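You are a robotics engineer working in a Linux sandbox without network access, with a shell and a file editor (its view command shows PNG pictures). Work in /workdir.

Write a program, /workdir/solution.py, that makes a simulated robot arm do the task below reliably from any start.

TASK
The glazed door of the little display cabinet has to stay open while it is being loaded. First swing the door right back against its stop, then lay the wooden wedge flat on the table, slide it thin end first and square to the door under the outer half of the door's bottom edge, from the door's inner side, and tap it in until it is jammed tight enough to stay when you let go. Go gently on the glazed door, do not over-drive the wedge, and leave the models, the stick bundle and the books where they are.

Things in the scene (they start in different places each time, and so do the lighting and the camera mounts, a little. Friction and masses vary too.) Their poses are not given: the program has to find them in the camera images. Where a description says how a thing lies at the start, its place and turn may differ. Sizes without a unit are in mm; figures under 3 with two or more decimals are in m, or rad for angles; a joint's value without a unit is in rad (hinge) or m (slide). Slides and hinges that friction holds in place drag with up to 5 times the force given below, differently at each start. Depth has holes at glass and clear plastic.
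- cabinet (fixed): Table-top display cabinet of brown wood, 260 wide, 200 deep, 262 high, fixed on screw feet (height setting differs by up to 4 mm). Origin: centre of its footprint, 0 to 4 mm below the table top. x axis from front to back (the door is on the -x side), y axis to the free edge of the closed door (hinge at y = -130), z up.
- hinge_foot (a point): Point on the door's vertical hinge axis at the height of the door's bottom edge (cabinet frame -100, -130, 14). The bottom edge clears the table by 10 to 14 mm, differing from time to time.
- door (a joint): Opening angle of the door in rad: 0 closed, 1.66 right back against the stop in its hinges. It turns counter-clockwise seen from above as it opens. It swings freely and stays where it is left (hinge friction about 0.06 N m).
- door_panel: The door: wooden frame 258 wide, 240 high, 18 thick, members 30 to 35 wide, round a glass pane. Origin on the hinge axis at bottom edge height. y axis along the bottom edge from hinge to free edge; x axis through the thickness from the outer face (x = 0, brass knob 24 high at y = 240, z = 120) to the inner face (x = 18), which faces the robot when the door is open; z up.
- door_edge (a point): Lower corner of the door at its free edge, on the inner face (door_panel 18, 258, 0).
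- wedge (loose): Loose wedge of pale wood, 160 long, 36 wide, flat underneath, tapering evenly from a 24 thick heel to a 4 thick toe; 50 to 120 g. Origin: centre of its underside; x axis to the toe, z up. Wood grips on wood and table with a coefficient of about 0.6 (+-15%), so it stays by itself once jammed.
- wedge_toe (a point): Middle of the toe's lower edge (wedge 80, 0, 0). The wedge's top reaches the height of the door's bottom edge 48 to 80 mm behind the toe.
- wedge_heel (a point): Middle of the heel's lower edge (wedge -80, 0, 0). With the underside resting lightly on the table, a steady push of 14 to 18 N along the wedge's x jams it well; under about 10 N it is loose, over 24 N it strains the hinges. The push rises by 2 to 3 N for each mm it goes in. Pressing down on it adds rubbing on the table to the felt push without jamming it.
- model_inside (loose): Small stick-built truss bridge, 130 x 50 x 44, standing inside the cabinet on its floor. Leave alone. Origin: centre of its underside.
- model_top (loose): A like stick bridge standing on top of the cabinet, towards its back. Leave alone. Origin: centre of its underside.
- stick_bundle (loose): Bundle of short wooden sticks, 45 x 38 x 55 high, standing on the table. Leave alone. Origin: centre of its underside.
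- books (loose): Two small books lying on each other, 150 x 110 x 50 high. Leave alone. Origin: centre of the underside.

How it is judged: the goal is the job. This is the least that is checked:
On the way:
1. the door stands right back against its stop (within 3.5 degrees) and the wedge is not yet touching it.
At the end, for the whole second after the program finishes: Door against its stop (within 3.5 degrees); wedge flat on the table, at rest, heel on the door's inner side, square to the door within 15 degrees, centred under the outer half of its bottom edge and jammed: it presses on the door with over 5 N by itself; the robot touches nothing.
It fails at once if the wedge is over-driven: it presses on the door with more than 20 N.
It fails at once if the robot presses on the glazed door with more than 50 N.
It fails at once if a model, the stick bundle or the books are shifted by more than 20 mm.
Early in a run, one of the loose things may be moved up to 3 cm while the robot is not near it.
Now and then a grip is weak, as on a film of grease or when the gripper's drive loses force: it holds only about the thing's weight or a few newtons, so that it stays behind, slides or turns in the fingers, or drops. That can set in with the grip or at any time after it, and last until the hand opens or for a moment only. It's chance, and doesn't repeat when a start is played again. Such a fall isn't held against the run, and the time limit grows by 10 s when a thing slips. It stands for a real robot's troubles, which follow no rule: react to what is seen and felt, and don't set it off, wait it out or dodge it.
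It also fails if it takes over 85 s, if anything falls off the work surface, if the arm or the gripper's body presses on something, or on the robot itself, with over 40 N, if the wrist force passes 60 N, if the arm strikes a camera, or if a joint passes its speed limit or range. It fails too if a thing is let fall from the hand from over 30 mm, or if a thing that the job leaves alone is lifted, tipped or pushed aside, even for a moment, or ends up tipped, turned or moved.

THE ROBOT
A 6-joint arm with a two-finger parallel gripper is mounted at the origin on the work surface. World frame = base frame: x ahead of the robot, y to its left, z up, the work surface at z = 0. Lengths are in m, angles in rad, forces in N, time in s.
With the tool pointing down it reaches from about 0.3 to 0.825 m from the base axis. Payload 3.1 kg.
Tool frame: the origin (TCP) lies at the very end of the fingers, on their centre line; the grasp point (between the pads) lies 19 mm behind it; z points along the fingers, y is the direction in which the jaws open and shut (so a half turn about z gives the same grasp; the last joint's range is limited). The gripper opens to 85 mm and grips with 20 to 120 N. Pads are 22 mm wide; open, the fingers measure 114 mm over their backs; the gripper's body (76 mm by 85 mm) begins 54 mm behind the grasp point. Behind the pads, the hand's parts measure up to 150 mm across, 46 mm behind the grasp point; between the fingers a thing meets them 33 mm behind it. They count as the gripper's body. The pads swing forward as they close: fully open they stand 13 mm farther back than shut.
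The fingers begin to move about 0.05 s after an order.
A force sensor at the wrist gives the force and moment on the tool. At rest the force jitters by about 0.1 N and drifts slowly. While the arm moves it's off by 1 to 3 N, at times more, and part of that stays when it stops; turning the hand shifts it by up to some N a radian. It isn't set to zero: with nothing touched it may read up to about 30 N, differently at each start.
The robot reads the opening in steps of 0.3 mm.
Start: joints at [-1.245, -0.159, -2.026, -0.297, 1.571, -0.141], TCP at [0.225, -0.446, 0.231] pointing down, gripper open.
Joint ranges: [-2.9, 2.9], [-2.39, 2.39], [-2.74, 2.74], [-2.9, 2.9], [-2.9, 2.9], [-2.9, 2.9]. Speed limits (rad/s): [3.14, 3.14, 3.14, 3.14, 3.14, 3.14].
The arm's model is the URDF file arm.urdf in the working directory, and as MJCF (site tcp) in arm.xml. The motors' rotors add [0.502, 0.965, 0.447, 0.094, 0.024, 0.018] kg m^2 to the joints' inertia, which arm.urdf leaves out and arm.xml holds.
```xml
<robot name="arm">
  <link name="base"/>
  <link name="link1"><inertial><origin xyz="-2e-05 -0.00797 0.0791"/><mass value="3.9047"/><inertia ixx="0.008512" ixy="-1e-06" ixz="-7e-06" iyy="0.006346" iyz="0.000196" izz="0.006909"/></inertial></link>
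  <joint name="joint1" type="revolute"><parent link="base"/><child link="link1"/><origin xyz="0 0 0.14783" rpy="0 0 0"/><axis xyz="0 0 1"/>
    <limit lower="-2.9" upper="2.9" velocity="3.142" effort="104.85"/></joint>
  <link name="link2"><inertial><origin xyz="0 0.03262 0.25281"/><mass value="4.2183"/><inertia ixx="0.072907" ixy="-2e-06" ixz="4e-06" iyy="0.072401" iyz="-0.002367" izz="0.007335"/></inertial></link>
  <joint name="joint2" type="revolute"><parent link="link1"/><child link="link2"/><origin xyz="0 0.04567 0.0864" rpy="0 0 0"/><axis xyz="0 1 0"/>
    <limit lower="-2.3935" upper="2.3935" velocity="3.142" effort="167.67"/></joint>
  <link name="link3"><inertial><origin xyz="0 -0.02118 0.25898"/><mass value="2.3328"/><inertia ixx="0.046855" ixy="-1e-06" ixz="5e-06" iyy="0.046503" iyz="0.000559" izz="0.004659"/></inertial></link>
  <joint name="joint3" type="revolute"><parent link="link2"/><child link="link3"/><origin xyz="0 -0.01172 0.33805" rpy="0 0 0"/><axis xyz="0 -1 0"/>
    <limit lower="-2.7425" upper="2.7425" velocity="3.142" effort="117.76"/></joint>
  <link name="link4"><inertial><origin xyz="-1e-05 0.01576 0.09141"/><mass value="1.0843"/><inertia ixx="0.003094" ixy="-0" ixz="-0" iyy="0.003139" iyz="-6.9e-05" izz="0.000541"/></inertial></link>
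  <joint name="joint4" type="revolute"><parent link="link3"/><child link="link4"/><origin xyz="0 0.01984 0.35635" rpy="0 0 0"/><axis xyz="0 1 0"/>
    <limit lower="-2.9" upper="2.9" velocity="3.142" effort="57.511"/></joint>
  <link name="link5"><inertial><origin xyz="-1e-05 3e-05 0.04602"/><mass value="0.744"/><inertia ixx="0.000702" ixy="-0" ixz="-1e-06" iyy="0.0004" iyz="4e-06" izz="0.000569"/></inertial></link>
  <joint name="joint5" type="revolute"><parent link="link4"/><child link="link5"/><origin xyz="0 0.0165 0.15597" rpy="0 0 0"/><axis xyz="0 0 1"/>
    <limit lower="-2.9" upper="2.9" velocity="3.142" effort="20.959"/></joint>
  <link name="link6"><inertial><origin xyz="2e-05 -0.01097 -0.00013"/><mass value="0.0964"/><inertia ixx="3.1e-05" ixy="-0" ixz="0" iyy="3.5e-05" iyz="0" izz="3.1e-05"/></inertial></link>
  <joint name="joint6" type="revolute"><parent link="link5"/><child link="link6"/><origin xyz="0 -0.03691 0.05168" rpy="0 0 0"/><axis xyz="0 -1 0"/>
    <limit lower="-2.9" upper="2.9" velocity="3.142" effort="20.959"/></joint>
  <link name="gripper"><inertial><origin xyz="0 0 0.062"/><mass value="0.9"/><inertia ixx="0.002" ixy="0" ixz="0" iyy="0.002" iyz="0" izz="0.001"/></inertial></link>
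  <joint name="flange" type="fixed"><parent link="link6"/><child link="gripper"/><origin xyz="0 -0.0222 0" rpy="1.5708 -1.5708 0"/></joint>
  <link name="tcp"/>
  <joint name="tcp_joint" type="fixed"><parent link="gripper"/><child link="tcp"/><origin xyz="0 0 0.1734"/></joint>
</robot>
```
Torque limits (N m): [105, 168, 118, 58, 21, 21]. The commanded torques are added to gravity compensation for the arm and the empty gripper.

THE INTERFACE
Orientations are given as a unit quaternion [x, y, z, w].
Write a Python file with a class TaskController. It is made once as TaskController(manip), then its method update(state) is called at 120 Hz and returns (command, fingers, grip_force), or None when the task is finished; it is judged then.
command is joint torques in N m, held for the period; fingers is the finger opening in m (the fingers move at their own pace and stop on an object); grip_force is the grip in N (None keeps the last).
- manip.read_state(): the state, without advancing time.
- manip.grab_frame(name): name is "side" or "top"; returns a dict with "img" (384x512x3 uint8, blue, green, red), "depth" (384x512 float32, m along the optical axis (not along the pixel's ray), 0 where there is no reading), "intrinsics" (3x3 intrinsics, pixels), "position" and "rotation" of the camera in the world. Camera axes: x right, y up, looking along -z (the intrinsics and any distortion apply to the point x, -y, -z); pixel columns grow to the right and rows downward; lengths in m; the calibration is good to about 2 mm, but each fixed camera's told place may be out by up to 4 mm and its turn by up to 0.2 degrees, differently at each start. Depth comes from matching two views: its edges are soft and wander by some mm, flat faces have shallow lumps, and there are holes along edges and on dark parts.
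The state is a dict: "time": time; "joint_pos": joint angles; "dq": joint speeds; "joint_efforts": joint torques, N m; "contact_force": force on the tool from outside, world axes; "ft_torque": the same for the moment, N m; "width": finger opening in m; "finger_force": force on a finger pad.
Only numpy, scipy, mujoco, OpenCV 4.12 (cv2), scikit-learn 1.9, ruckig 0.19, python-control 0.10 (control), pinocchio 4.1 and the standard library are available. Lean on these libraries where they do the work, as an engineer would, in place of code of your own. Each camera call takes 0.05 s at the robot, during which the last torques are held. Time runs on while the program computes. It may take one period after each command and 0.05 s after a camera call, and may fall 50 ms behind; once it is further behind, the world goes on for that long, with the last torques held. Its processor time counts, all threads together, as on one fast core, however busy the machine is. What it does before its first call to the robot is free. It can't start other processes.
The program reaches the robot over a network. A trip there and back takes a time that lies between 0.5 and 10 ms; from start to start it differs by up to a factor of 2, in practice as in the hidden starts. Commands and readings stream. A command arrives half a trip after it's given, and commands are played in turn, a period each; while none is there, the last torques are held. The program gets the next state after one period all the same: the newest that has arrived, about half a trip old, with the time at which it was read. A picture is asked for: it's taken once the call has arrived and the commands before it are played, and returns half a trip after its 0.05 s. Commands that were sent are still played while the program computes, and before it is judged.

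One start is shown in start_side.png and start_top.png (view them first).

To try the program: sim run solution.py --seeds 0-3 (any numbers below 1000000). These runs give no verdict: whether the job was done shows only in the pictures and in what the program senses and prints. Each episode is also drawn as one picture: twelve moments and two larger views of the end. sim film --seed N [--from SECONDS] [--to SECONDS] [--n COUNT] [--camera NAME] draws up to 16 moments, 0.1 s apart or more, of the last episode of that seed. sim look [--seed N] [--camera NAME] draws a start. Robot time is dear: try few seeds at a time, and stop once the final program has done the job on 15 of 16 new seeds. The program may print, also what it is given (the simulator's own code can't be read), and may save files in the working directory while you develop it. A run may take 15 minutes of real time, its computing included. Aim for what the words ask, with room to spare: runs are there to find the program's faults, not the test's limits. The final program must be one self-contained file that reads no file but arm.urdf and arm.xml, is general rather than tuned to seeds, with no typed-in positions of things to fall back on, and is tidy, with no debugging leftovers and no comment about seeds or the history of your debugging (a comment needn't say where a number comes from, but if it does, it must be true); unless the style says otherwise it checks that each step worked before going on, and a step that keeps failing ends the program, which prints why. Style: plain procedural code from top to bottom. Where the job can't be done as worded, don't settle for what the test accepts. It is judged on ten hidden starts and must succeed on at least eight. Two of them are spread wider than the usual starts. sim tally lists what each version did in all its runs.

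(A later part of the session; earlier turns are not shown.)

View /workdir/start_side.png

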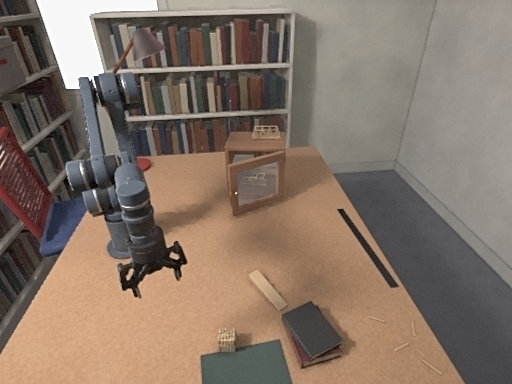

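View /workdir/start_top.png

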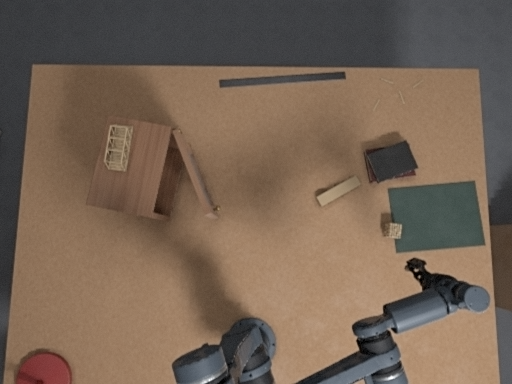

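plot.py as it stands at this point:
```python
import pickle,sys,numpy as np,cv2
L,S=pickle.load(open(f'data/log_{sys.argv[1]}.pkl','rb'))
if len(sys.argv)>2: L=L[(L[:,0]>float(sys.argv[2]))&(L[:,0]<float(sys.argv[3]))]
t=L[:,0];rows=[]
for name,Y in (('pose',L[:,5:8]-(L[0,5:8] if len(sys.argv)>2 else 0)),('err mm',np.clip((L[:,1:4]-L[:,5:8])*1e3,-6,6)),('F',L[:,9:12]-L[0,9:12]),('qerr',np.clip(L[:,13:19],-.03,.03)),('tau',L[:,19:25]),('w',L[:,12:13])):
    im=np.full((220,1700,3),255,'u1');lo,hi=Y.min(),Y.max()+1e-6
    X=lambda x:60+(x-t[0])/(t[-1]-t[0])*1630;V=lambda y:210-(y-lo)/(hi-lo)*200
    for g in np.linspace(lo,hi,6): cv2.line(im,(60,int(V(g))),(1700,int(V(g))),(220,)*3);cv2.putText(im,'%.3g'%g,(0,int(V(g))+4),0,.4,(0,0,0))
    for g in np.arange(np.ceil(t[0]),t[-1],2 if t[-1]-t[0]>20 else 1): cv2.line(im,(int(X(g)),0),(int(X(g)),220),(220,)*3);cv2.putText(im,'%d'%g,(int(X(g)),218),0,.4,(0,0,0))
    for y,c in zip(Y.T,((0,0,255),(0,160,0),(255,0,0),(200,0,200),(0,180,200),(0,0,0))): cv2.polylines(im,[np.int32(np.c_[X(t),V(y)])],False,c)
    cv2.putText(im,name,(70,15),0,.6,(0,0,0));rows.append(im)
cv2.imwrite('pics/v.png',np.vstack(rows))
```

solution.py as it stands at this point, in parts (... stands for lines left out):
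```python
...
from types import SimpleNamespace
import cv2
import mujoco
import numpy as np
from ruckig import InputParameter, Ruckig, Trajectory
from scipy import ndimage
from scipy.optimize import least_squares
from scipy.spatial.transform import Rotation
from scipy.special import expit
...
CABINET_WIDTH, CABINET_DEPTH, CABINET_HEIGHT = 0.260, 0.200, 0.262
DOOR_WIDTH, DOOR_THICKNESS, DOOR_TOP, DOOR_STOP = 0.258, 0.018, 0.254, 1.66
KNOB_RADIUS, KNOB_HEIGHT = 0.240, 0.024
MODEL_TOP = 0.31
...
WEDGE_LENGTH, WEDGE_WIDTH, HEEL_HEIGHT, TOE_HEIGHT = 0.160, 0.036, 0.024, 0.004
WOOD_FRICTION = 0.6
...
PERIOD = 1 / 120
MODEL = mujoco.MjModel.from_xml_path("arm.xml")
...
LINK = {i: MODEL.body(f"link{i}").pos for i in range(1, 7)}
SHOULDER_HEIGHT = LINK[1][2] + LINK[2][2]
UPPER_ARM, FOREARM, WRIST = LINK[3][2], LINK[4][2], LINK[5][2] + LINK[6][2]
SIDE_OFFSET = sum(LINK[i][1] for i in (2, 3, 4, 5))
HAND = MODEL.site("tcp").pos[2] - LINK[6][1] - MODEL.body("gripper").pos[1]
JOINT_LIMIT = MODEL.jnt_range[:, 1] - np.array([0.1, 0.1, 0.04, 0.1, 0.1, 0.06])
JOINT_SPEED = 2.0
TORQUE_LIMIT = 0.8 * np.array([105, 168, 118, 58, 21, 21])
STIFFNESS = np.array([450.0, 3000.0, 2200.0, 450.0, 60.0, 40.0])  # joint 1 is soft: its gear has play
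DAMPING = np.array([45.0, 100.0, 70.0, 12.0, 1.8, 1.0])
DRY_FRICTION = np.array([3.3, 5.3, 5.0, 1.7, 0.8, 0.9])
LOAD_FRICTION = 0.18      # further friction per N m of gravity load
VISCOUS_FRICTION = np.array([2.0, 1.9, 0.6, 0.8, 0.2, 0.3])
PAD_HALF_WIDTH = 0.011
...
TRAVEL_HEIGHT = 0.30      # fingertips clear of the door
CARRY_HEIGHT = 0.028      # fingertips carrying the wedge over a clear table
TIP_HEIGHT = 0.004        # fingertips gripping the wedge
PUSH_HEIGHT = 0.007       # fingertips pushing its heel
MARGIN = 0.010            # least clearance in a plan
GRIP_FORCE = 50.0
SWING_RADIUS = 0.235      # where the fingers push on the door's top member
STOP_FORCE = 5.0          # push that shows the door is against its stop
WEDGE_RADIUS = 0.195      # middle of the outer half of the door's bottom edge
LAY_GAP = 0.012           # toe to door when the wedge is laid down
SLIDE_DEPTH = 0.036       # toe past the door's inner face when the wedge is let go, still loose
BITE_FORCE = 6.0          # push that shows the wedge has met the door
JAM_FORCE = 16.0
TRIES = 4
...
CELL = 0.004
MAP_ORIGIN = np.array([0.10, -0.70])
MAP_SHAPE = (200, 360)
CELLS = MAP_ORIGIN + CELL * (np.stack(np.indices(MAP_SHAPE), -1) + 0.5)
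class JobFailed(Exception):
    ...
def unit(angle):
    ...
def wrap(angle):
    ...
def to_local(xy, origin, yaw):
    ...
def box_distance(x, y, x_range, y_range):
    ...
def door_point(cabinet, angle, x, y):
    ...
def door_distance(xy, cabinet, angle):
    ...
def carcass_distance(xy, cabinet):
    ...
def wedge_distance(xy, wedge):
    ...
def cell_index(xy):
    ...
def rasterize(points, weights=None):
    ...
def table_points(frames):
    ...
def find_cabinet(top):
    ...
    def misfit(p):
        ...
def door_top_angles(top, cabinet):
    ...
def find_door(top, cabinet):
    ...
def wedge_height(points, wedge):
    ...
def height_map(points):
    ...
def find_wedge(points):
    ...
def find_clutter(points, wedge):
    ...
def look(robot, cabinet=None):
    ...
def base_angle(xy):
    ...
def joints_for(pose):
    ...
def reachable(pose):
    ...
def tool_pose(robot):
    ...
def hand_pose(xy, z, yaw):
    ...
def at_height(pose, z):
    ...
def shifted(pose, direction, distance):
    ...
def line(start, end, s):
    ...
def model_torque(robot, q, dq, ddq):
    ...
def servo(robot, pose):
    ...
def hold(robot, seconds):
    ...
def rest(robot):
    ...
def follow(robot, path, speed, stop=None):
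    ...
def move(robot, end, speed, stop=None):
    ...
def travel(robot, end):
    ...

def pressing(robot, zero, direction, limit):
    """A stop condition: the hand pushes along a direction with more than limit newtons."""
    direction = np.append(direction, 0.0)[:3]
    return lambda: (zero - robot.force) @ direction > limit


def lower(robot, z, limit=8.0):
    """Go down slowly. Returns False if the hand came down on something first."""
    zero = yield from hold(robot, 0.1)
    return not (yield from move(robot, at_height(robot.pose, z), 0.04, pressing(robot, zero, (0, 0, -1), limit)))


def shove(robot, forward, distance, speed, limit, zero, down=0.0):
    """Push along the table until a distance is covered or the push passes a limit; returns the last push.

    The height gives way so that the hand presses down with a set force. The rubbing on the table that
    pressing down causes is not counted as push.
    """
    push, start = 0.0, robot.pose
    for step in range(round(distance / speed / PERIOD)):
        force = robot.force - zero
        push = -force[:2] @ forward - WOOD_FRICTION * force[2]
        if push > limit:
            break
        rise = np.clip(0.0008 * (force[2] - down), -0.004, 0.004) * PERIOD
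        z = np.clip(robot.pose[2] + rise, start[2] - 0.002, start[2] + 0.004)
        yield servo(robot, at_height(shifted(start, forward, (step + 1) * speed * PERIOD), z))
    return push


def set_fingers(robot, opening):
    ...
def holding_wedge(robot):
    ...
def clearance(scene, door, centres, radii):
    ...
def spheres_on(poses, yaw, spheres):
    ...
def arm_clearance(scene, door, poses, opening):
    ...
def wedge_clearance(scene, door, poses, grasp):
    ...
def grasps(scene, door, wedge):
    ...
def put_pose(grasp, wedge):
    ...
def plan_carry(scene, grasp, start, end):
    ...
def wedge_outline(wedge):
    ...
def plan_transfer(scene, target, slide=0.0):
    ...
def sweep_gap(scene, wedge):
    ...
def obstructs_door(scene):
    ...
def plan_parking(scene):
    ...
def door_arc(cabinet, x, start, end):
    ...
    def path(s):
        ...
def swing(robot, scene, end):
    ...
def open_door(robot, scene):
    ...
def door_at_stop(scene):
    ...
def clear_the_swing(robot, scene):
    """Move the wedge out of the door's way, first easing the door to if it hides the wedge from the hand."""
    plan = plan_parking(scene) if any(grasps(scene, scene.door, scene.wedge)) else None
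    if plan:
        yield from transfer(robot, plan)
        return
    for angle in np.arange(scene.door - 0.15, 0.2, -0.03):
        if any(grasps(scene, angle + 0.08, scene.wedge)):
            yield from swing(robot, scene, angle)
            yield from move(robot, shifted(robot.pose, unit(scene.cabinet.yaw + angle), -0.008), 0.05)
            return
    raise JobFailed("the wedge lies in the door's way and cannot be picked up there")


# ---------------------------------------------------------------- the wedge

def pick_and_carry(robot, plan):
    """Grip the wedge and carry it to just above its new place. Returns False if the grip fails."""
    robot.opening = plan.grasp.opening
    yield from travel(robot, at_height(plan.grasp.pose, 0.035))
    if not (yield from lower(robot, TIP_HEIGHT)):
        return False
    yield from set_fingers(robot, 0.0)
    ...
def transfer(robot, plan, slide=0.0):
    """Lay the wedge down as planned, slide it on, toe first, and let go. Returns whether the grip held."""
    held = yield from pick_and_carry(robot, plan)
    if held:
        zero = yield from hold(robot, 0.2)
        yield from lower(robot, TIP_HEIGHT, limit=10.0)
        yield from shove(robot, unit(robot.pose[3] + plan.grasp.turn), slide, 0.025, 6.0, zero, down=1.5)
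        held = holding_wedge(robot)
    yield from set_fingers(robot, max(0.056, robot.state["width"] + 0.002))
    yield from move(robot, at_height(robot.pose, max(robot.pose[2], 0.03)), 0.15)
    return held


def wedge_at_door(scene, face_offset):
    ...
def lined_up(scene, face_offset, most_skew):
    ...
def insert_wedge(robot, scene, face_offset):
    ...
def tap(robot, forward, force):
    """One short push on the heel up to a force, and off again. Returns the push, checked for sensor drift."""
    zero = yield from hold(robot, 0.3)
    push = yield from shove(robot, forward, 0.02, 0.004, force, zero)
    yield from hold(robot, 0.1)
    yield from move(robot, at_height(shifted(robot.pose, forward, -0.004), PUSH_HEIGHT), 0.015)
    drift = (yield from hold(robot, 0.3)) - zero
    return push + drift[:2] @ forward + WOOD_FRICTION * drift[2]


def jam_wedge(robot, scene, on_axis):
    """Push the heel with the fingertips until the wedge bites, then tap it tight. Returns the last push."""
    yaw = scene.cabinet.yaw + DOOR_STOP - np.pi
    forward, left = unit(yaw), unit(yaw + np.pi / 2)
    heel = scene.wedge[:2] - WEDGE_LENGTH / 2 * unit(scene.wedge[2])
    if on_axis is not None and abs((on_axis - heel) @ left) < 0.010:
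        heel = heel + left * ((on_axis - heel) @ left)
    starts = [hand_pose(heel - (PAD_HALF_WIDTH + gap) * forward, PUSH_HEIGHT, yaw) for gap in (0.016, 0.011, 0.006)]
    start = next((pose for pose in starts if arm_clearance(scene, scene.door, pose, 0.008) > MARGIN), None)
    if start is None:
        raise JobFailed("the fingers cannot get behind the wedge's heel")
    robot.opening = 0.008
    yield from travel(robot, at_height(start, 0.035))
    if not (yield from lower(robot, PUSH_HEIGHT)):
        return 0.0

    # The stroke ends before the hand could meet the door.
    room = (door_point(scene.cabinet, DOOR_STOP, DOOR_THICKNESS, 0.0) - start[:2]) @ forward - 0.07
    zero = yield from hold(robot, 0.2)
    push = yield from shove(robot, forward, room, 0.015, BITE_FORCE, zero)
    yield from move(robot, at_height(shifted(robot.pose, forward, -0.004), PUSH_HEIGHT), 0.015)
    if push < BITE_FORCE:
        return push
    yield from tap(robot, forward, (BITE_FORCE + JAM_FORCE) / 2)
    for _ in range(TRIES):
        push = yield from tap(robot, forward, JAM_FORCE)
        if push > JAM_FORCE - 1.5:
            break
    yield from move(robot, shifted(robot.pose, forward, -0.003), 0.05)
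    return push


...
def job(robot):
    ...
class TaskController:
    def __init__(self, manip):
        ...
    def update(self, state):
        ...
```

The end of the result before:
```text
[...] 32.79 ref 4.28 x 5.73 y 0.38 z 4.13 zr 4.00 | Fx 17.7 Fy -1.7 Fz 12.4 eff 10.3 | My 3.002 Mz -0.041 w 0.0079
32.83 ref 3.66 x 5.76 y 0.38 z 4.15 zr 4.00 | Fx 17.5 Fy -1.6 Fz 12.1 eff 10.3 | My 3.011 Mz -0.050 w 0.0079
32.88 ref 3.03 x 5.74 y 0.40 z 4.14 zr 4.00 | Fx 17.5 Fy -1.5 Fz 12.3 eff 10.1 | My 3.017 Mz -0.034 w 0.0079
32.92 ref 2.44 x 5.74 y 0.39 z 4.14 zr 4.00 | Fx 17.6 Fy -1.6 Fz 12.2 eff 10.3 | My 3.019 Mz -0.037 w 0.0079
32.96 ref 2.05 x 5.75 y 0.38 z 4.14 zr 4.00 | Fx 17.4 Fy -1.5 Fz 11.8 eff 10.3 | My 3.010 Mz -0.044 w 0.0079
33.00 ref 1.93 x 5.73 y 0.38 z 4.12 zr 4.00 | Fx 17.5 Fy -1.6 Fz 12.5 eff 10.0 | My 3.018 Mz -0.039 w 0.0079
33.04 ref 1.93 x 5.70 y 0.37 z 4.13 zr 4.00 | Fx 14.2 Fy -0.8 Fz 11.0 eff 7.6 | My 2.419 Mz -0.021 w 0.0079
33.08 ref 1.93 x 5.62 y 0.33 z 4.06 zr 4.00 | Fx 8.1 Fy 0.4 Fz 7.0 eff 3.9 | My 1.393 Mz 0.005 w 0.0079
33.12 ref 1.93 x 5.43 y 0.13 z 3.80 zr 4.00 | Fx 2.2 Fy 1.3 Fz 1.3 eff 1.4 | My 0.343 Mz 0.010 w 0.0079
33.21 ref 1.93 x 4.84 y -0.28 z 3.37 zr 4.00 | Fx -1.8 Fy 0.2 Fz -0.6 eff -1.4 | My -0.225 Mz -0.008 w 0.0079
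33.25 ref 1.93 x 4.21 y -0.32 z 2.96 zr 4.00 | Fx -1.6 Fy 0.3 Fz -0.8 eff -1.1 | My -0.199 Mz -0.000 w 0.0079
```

```bash
cd /workdir; python3 - <<'E'
s=open('solution.py').read()
def rep(a,b,n=1):
    global s
    assert s.count(a)==n,a
    s=s.replace(a,b)
def between(a,b,new):
    global s
    i=s.index(a);j=s.index(b,i);s=s[:i]+new+s[j:]
rep("np.clip(0.0008 * (force[2] - down), -0.004, 0.004)","np.clip(0.002 * (force[2] - down), -0.010, 0.010)")
rep("start[2] + 0.004)","start[2] + 0.005)")
rep("forward, 0.02, 0.004, force","forward, 0.02, 0.003, force")
rep("shifted(robot.pose, forward, -0.004), PUSH_HEIGHT), 0.015)\n    drift","shifted(robot.pose, forward, -0.0055), PUSH_HEIGHT), 0.02)\n    drift")
rep('''def lower(robot, z, limit=8.0):
    """Go down slowly. Returns False if the hand came down on something first."""
    zero = yield from hold(robot, 0.1)
    return not (yield from move(robot, at_height(robot.pose, z), 0.04, pressing(robot, zero, (0, 0, -1), limit)))
''','''def lower(robot, z, speed=0.04):
    """Go down slowly. Returns False if the hand came down on something first."""
    zero = yield from hold(robot, 0.1)
    return not (yield from move(robot, at_height(robot.pose, z), speed, pressing(robot, zero, (0, 0, -1), 8.0)))
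''')
rep("        yield from lower(robot, TIP_HEIGHT, limit=10.0)\n","        yield from lower(robot, TIP_HEIGHT, speed=0.02)\n        yield from hold(robot, 0.1)\n")
between("    for angle in np.arange(scene.door - 0.15","\n\n# ---------------------------------------------------------------- the wedge",'''    angles = np.arange(scene.door - 0.05, DOOR_AJAR, -0.02)
    angle = next((angle for angle in angles if any(grasps(scene, angle, scene.wedge))), None)
    if angle is None:
        raise JobFailed("the wedge lies in the door's way and cannot be picked up there")
    angle = max(angle - 0.25, DOOR_AJAR)
    yield from swing(robot, scene, angle)
    yield from move(robot, shifted(robot.pose, unit(scene.cabinet.yaw + angle), -0.008), 0.05)
''')
rep("STOP_FORCE = 5.0 ","DOOR_AJAR = 0.25          # least opening that lets the fingers in behind the door\nSTOP_FORCE = 5.0 ")
open('solution.py','w').write(s)
E
cat > pulltail.py <<'E'

_job=job
def job(robot):
    global GRIP_FORCE
    yield from _job(robot)
    sc=_S[-1];yaw=sc.cabinet.yaw+DOOR_STOP-np.pi;f=unit(yaw)
    p=hand_pose(_P[0][:2]+0.028*f,TIP_HEIGHT,yaw)
    print('pull clearance',arm_clearance(sc,sc.door,p,.056))
    robot.opening=.056;GRIP_FORCE=30.
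    yield from travel(robot,at_height(p,.035));yield from lower(robot,TIP_HEIGHT)
    zero=yield from hold(robot,.4)
    yield from set_fingers(robot,0.)
    yield from hold(robot,.3)
    t=robot.state['time'];out=[]
    for c in shove(robot,-f,.014,.003,30.,zero):
        yield c
        F=robot.force-zero;out.append([(p[:2]-tool_pose(robot)[:2])@f*1e3,F[:2]@f,F[2],F[:2]@f-.6*F[2]])
    o=np.array(out);print('pull',t);print(o[:len(o)//16*16].reshape(-1,16,4).mean(1).T.round(1))
_P=[None];_tap=tap
def tap(robot,*a):
    r=yield from _tap(robot,*a);_P[0]=robot.pose;return r
E
cat solution.py devtail.py pulltail.py > dev.py; sim run dev.py --seeds 2-3
```

```text
seed 2: ran (55.61 s, 0.07 s of it while the program computed)
  peaks (forces smoothed over 0.04 s; joint_speed as a share of its limit): {'wrist_N': 15.83, 'joint_speed': 0.63}
  printed:
      0.0-  1.3 look hinge [0.6563 0.2801] yaw 1.408 door 0.803 wedge [ 0.4085 -0.2992  2.864 ] rel [-0.2648  0.5262  2.9378] 
      1.3-  7.1 swing True 
      1.3-  9.7 open_door 0.0003525307922549008 
      9.7- 12.4 look hinge [0.6563 0.2801] yaw 1.408 door 1.641 wedge [ 0.4218 -0.2879  2.8561] rel [-0.2522  0.514   2.9299] 
     12.4- 24.9 transfer True off -0.035 open 0.068 n 3 z 0.028 
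     24.9- 27.9 look hinge [0.6563 0.2801] yaw 1.408 door 1.641 wedge [ 0.5843  0.0905 -0.0998] rel [ 0.0401  0.1955 -0.026 ] 
     35.5- 38.4 tap 11.072246133613115 [ 0.526   0.0959  0.0077 -0.0798]
     38.4- 41.7 tap 16.188456739513803 [ 0.528   0.0943  0.009  -0.0736]
     27.9- 42.0 jam_wedge 16.188456739513803 
     42.0- 45.0 look hinge [0.6563 0.2801] yaw 1.408 door 1.641 wedge [ 0.6228  0.0889 -0.0756] rel [ 0.0787  0.1932 -0.0018] 
    Done: the door is at its stop and the wedge is jammed with a push of 16.2 N.
    pull clearance 0.02372331257316082
    pull 49.6417
    [[-0.3  0.5  1.   1.4  1.8  2.2  2.6  3.2  3.7  4.1  4.5  4.9  5.3  5.5  5.9  6.3  6.7  7.1  7.6  8.   8.2  8.6  9.1  9.6 10.  10.3 10.7 11.2 11.5
      11.9 12.3 12.7 13.2 13.6 14. ]
     [ 8.5  8.7  7.8  7.3  7.2  6.7  6.9  6.2  6.2  7.2  6.8  6.6  5.9  6.5  6.5  6.4  6.1  6.1  5.9  5.6  5.6  5.6  4.9  4.8  5.1  4.9  4.7  4.2  4.5
       3.8  4.1  4.3  4.1  3.9  3.3]
     [ 4.2  1.  -0.2 -0.5 -0.3 -0.4 -0.2  0.1  0.   0.  -0.  -0.1 -0.1 -0.4 -0.1  0.  -0.1  0.1  0.3 -0.1 -0.3 -0.1  0.3 -0.   0.  -0.1 -0.   0.   0.
      -0.1  0.1 -0.1  0.1  0.  -0.1]
     [ 6.   8.   7.9  7.6  7.4  6.9  7.   6.1  6.2  7.2  6.8  6.6  6.   6.7  6.6  6.4  6.2  6.   5.7  5.7  5.8  5.7  4.8  4.8  5.1  5.   4.7  4.2  4.5
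       3.9  4.1  4.4  4.   3.9  3.4]]
    log 656_280
seed 3: ran (55.33 s, 0.09 s of it while the program computed)
  peaks (forces smoothed over 0.04 s; joint_speed as a share of its limit): {'wrist_N': 15.91, 'joint_speed': 0.63}
  printed:
      0.0-  1.3 look hinge [0.6506 0.1675] yaw 1.604 door 0.594 wedge [ 0.5411 -0.2187 -2.8875] rel [-0.2171  0.4089 -3.01  ] 
      1.3-  7.4 swing True 
      1.3- 10.1 open_door -7.965479492831606e-05 
     10.1- 12.7 look hinge [0.6506 0.1675] yaw 1.604 door 1.639 wedge [ 0.5619 -0.227  -2.8729] rel [-0.1974  0.421  -2.9954] 
     12.7- 24.6 transfer True off -0.035 open 0.068 n 3 z 0.028 
     24.6- 28.1 look hinge [0.6506 0.1675] yaw 1.604 door 1.638 wedge [ 0.6157 -0.031   0.1139] rel [ 0.0391  0.1931 -0.0086] 
     35.6- 38.4 tap 10.678221996941234 [ 0.559  -0.0402  0.0079  0.1216]
     38.4- 41.7 tap 16.08102149655072 [ 0.5612 -0.0402  0.0094  0.1244]
     28.1- 42.0 jam_wedge 16.08102149655072 
     42.0- 44.9 look hinge [0.6506 0.1675] yaw 1.604 door 1.634 wedge [ 0.6547 -0.0247  0.1321] rel [0.0786 0.1912 0.0096] 
    Done: the door is at its stop and the wedge is jammed with a push of 16.1 N.
    pull clearance 0.022328080812366993
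    pull 49.3667
    [[ 0.1  0.7  1.2  1.6  1.9  2.4  2.7  3.   3.1  3.6  4.   4.4  4.9  5.4  5.8  6.1  6.5  6.8  7.2  7.7  8.1  8.5  8.9  9.2  9.6 10.  10.5 11.  11.5
      11.8 12.3 12.9 13.4 13.8 14. ]
     [ 6.2  8.   7.3  6.6  7.1  7.   6.8  6.7  7.5  7.3  7.7  7.4  7.4  7.1  6.9  6.2  5.9  6.3  6.   5.8  5.6  5.1  5.3  5.4  4.7  5.   4.2  3.9  3.7
       3.3  1.9  1.2  0.6  0.2  0.1]
     [ 4.1  0.7 -0.1 -0.7 -0.5 -0.4 -0.3 -0.9 -0.6 -0.3 -0.   0.1  0.3  0.5  0.4 -0.  -0.3 -0.3 -0.   0.2  0.1  0.1 -0.1 -0.1 -0.   0.1  0.1  0.2  0.2
       0.   0.2  0.3  0.3 -0.1 -0.3]
     [ 3.8  7.5  7.3  7.   7.4  7.2  7.   7.2  7.9  7.5  7.7  7.3  7.2  6.8  6.7  6.2  6.1  6.4  6.   5.7  5.5  5.   5.3  5.4  4.7  4.9  4.1  3.7  3.6
       3.3  1.8  1.   0.4  0.2  0.3]]
    log 651_167
seed 2 drawn, picture: /workdir/pics/film_17_2.png
seed 3 drawn, picture: /workdir/pics/film_17_3.png
2 run
```

```bash
cd /workdir; python3 plot.py 651_167; cp pics/v.png pics/v2.png; python3 plot.py 651_167 33 42.2
```

View /workdir/pics/v.png

View /workdir/pics/film_17_3.png

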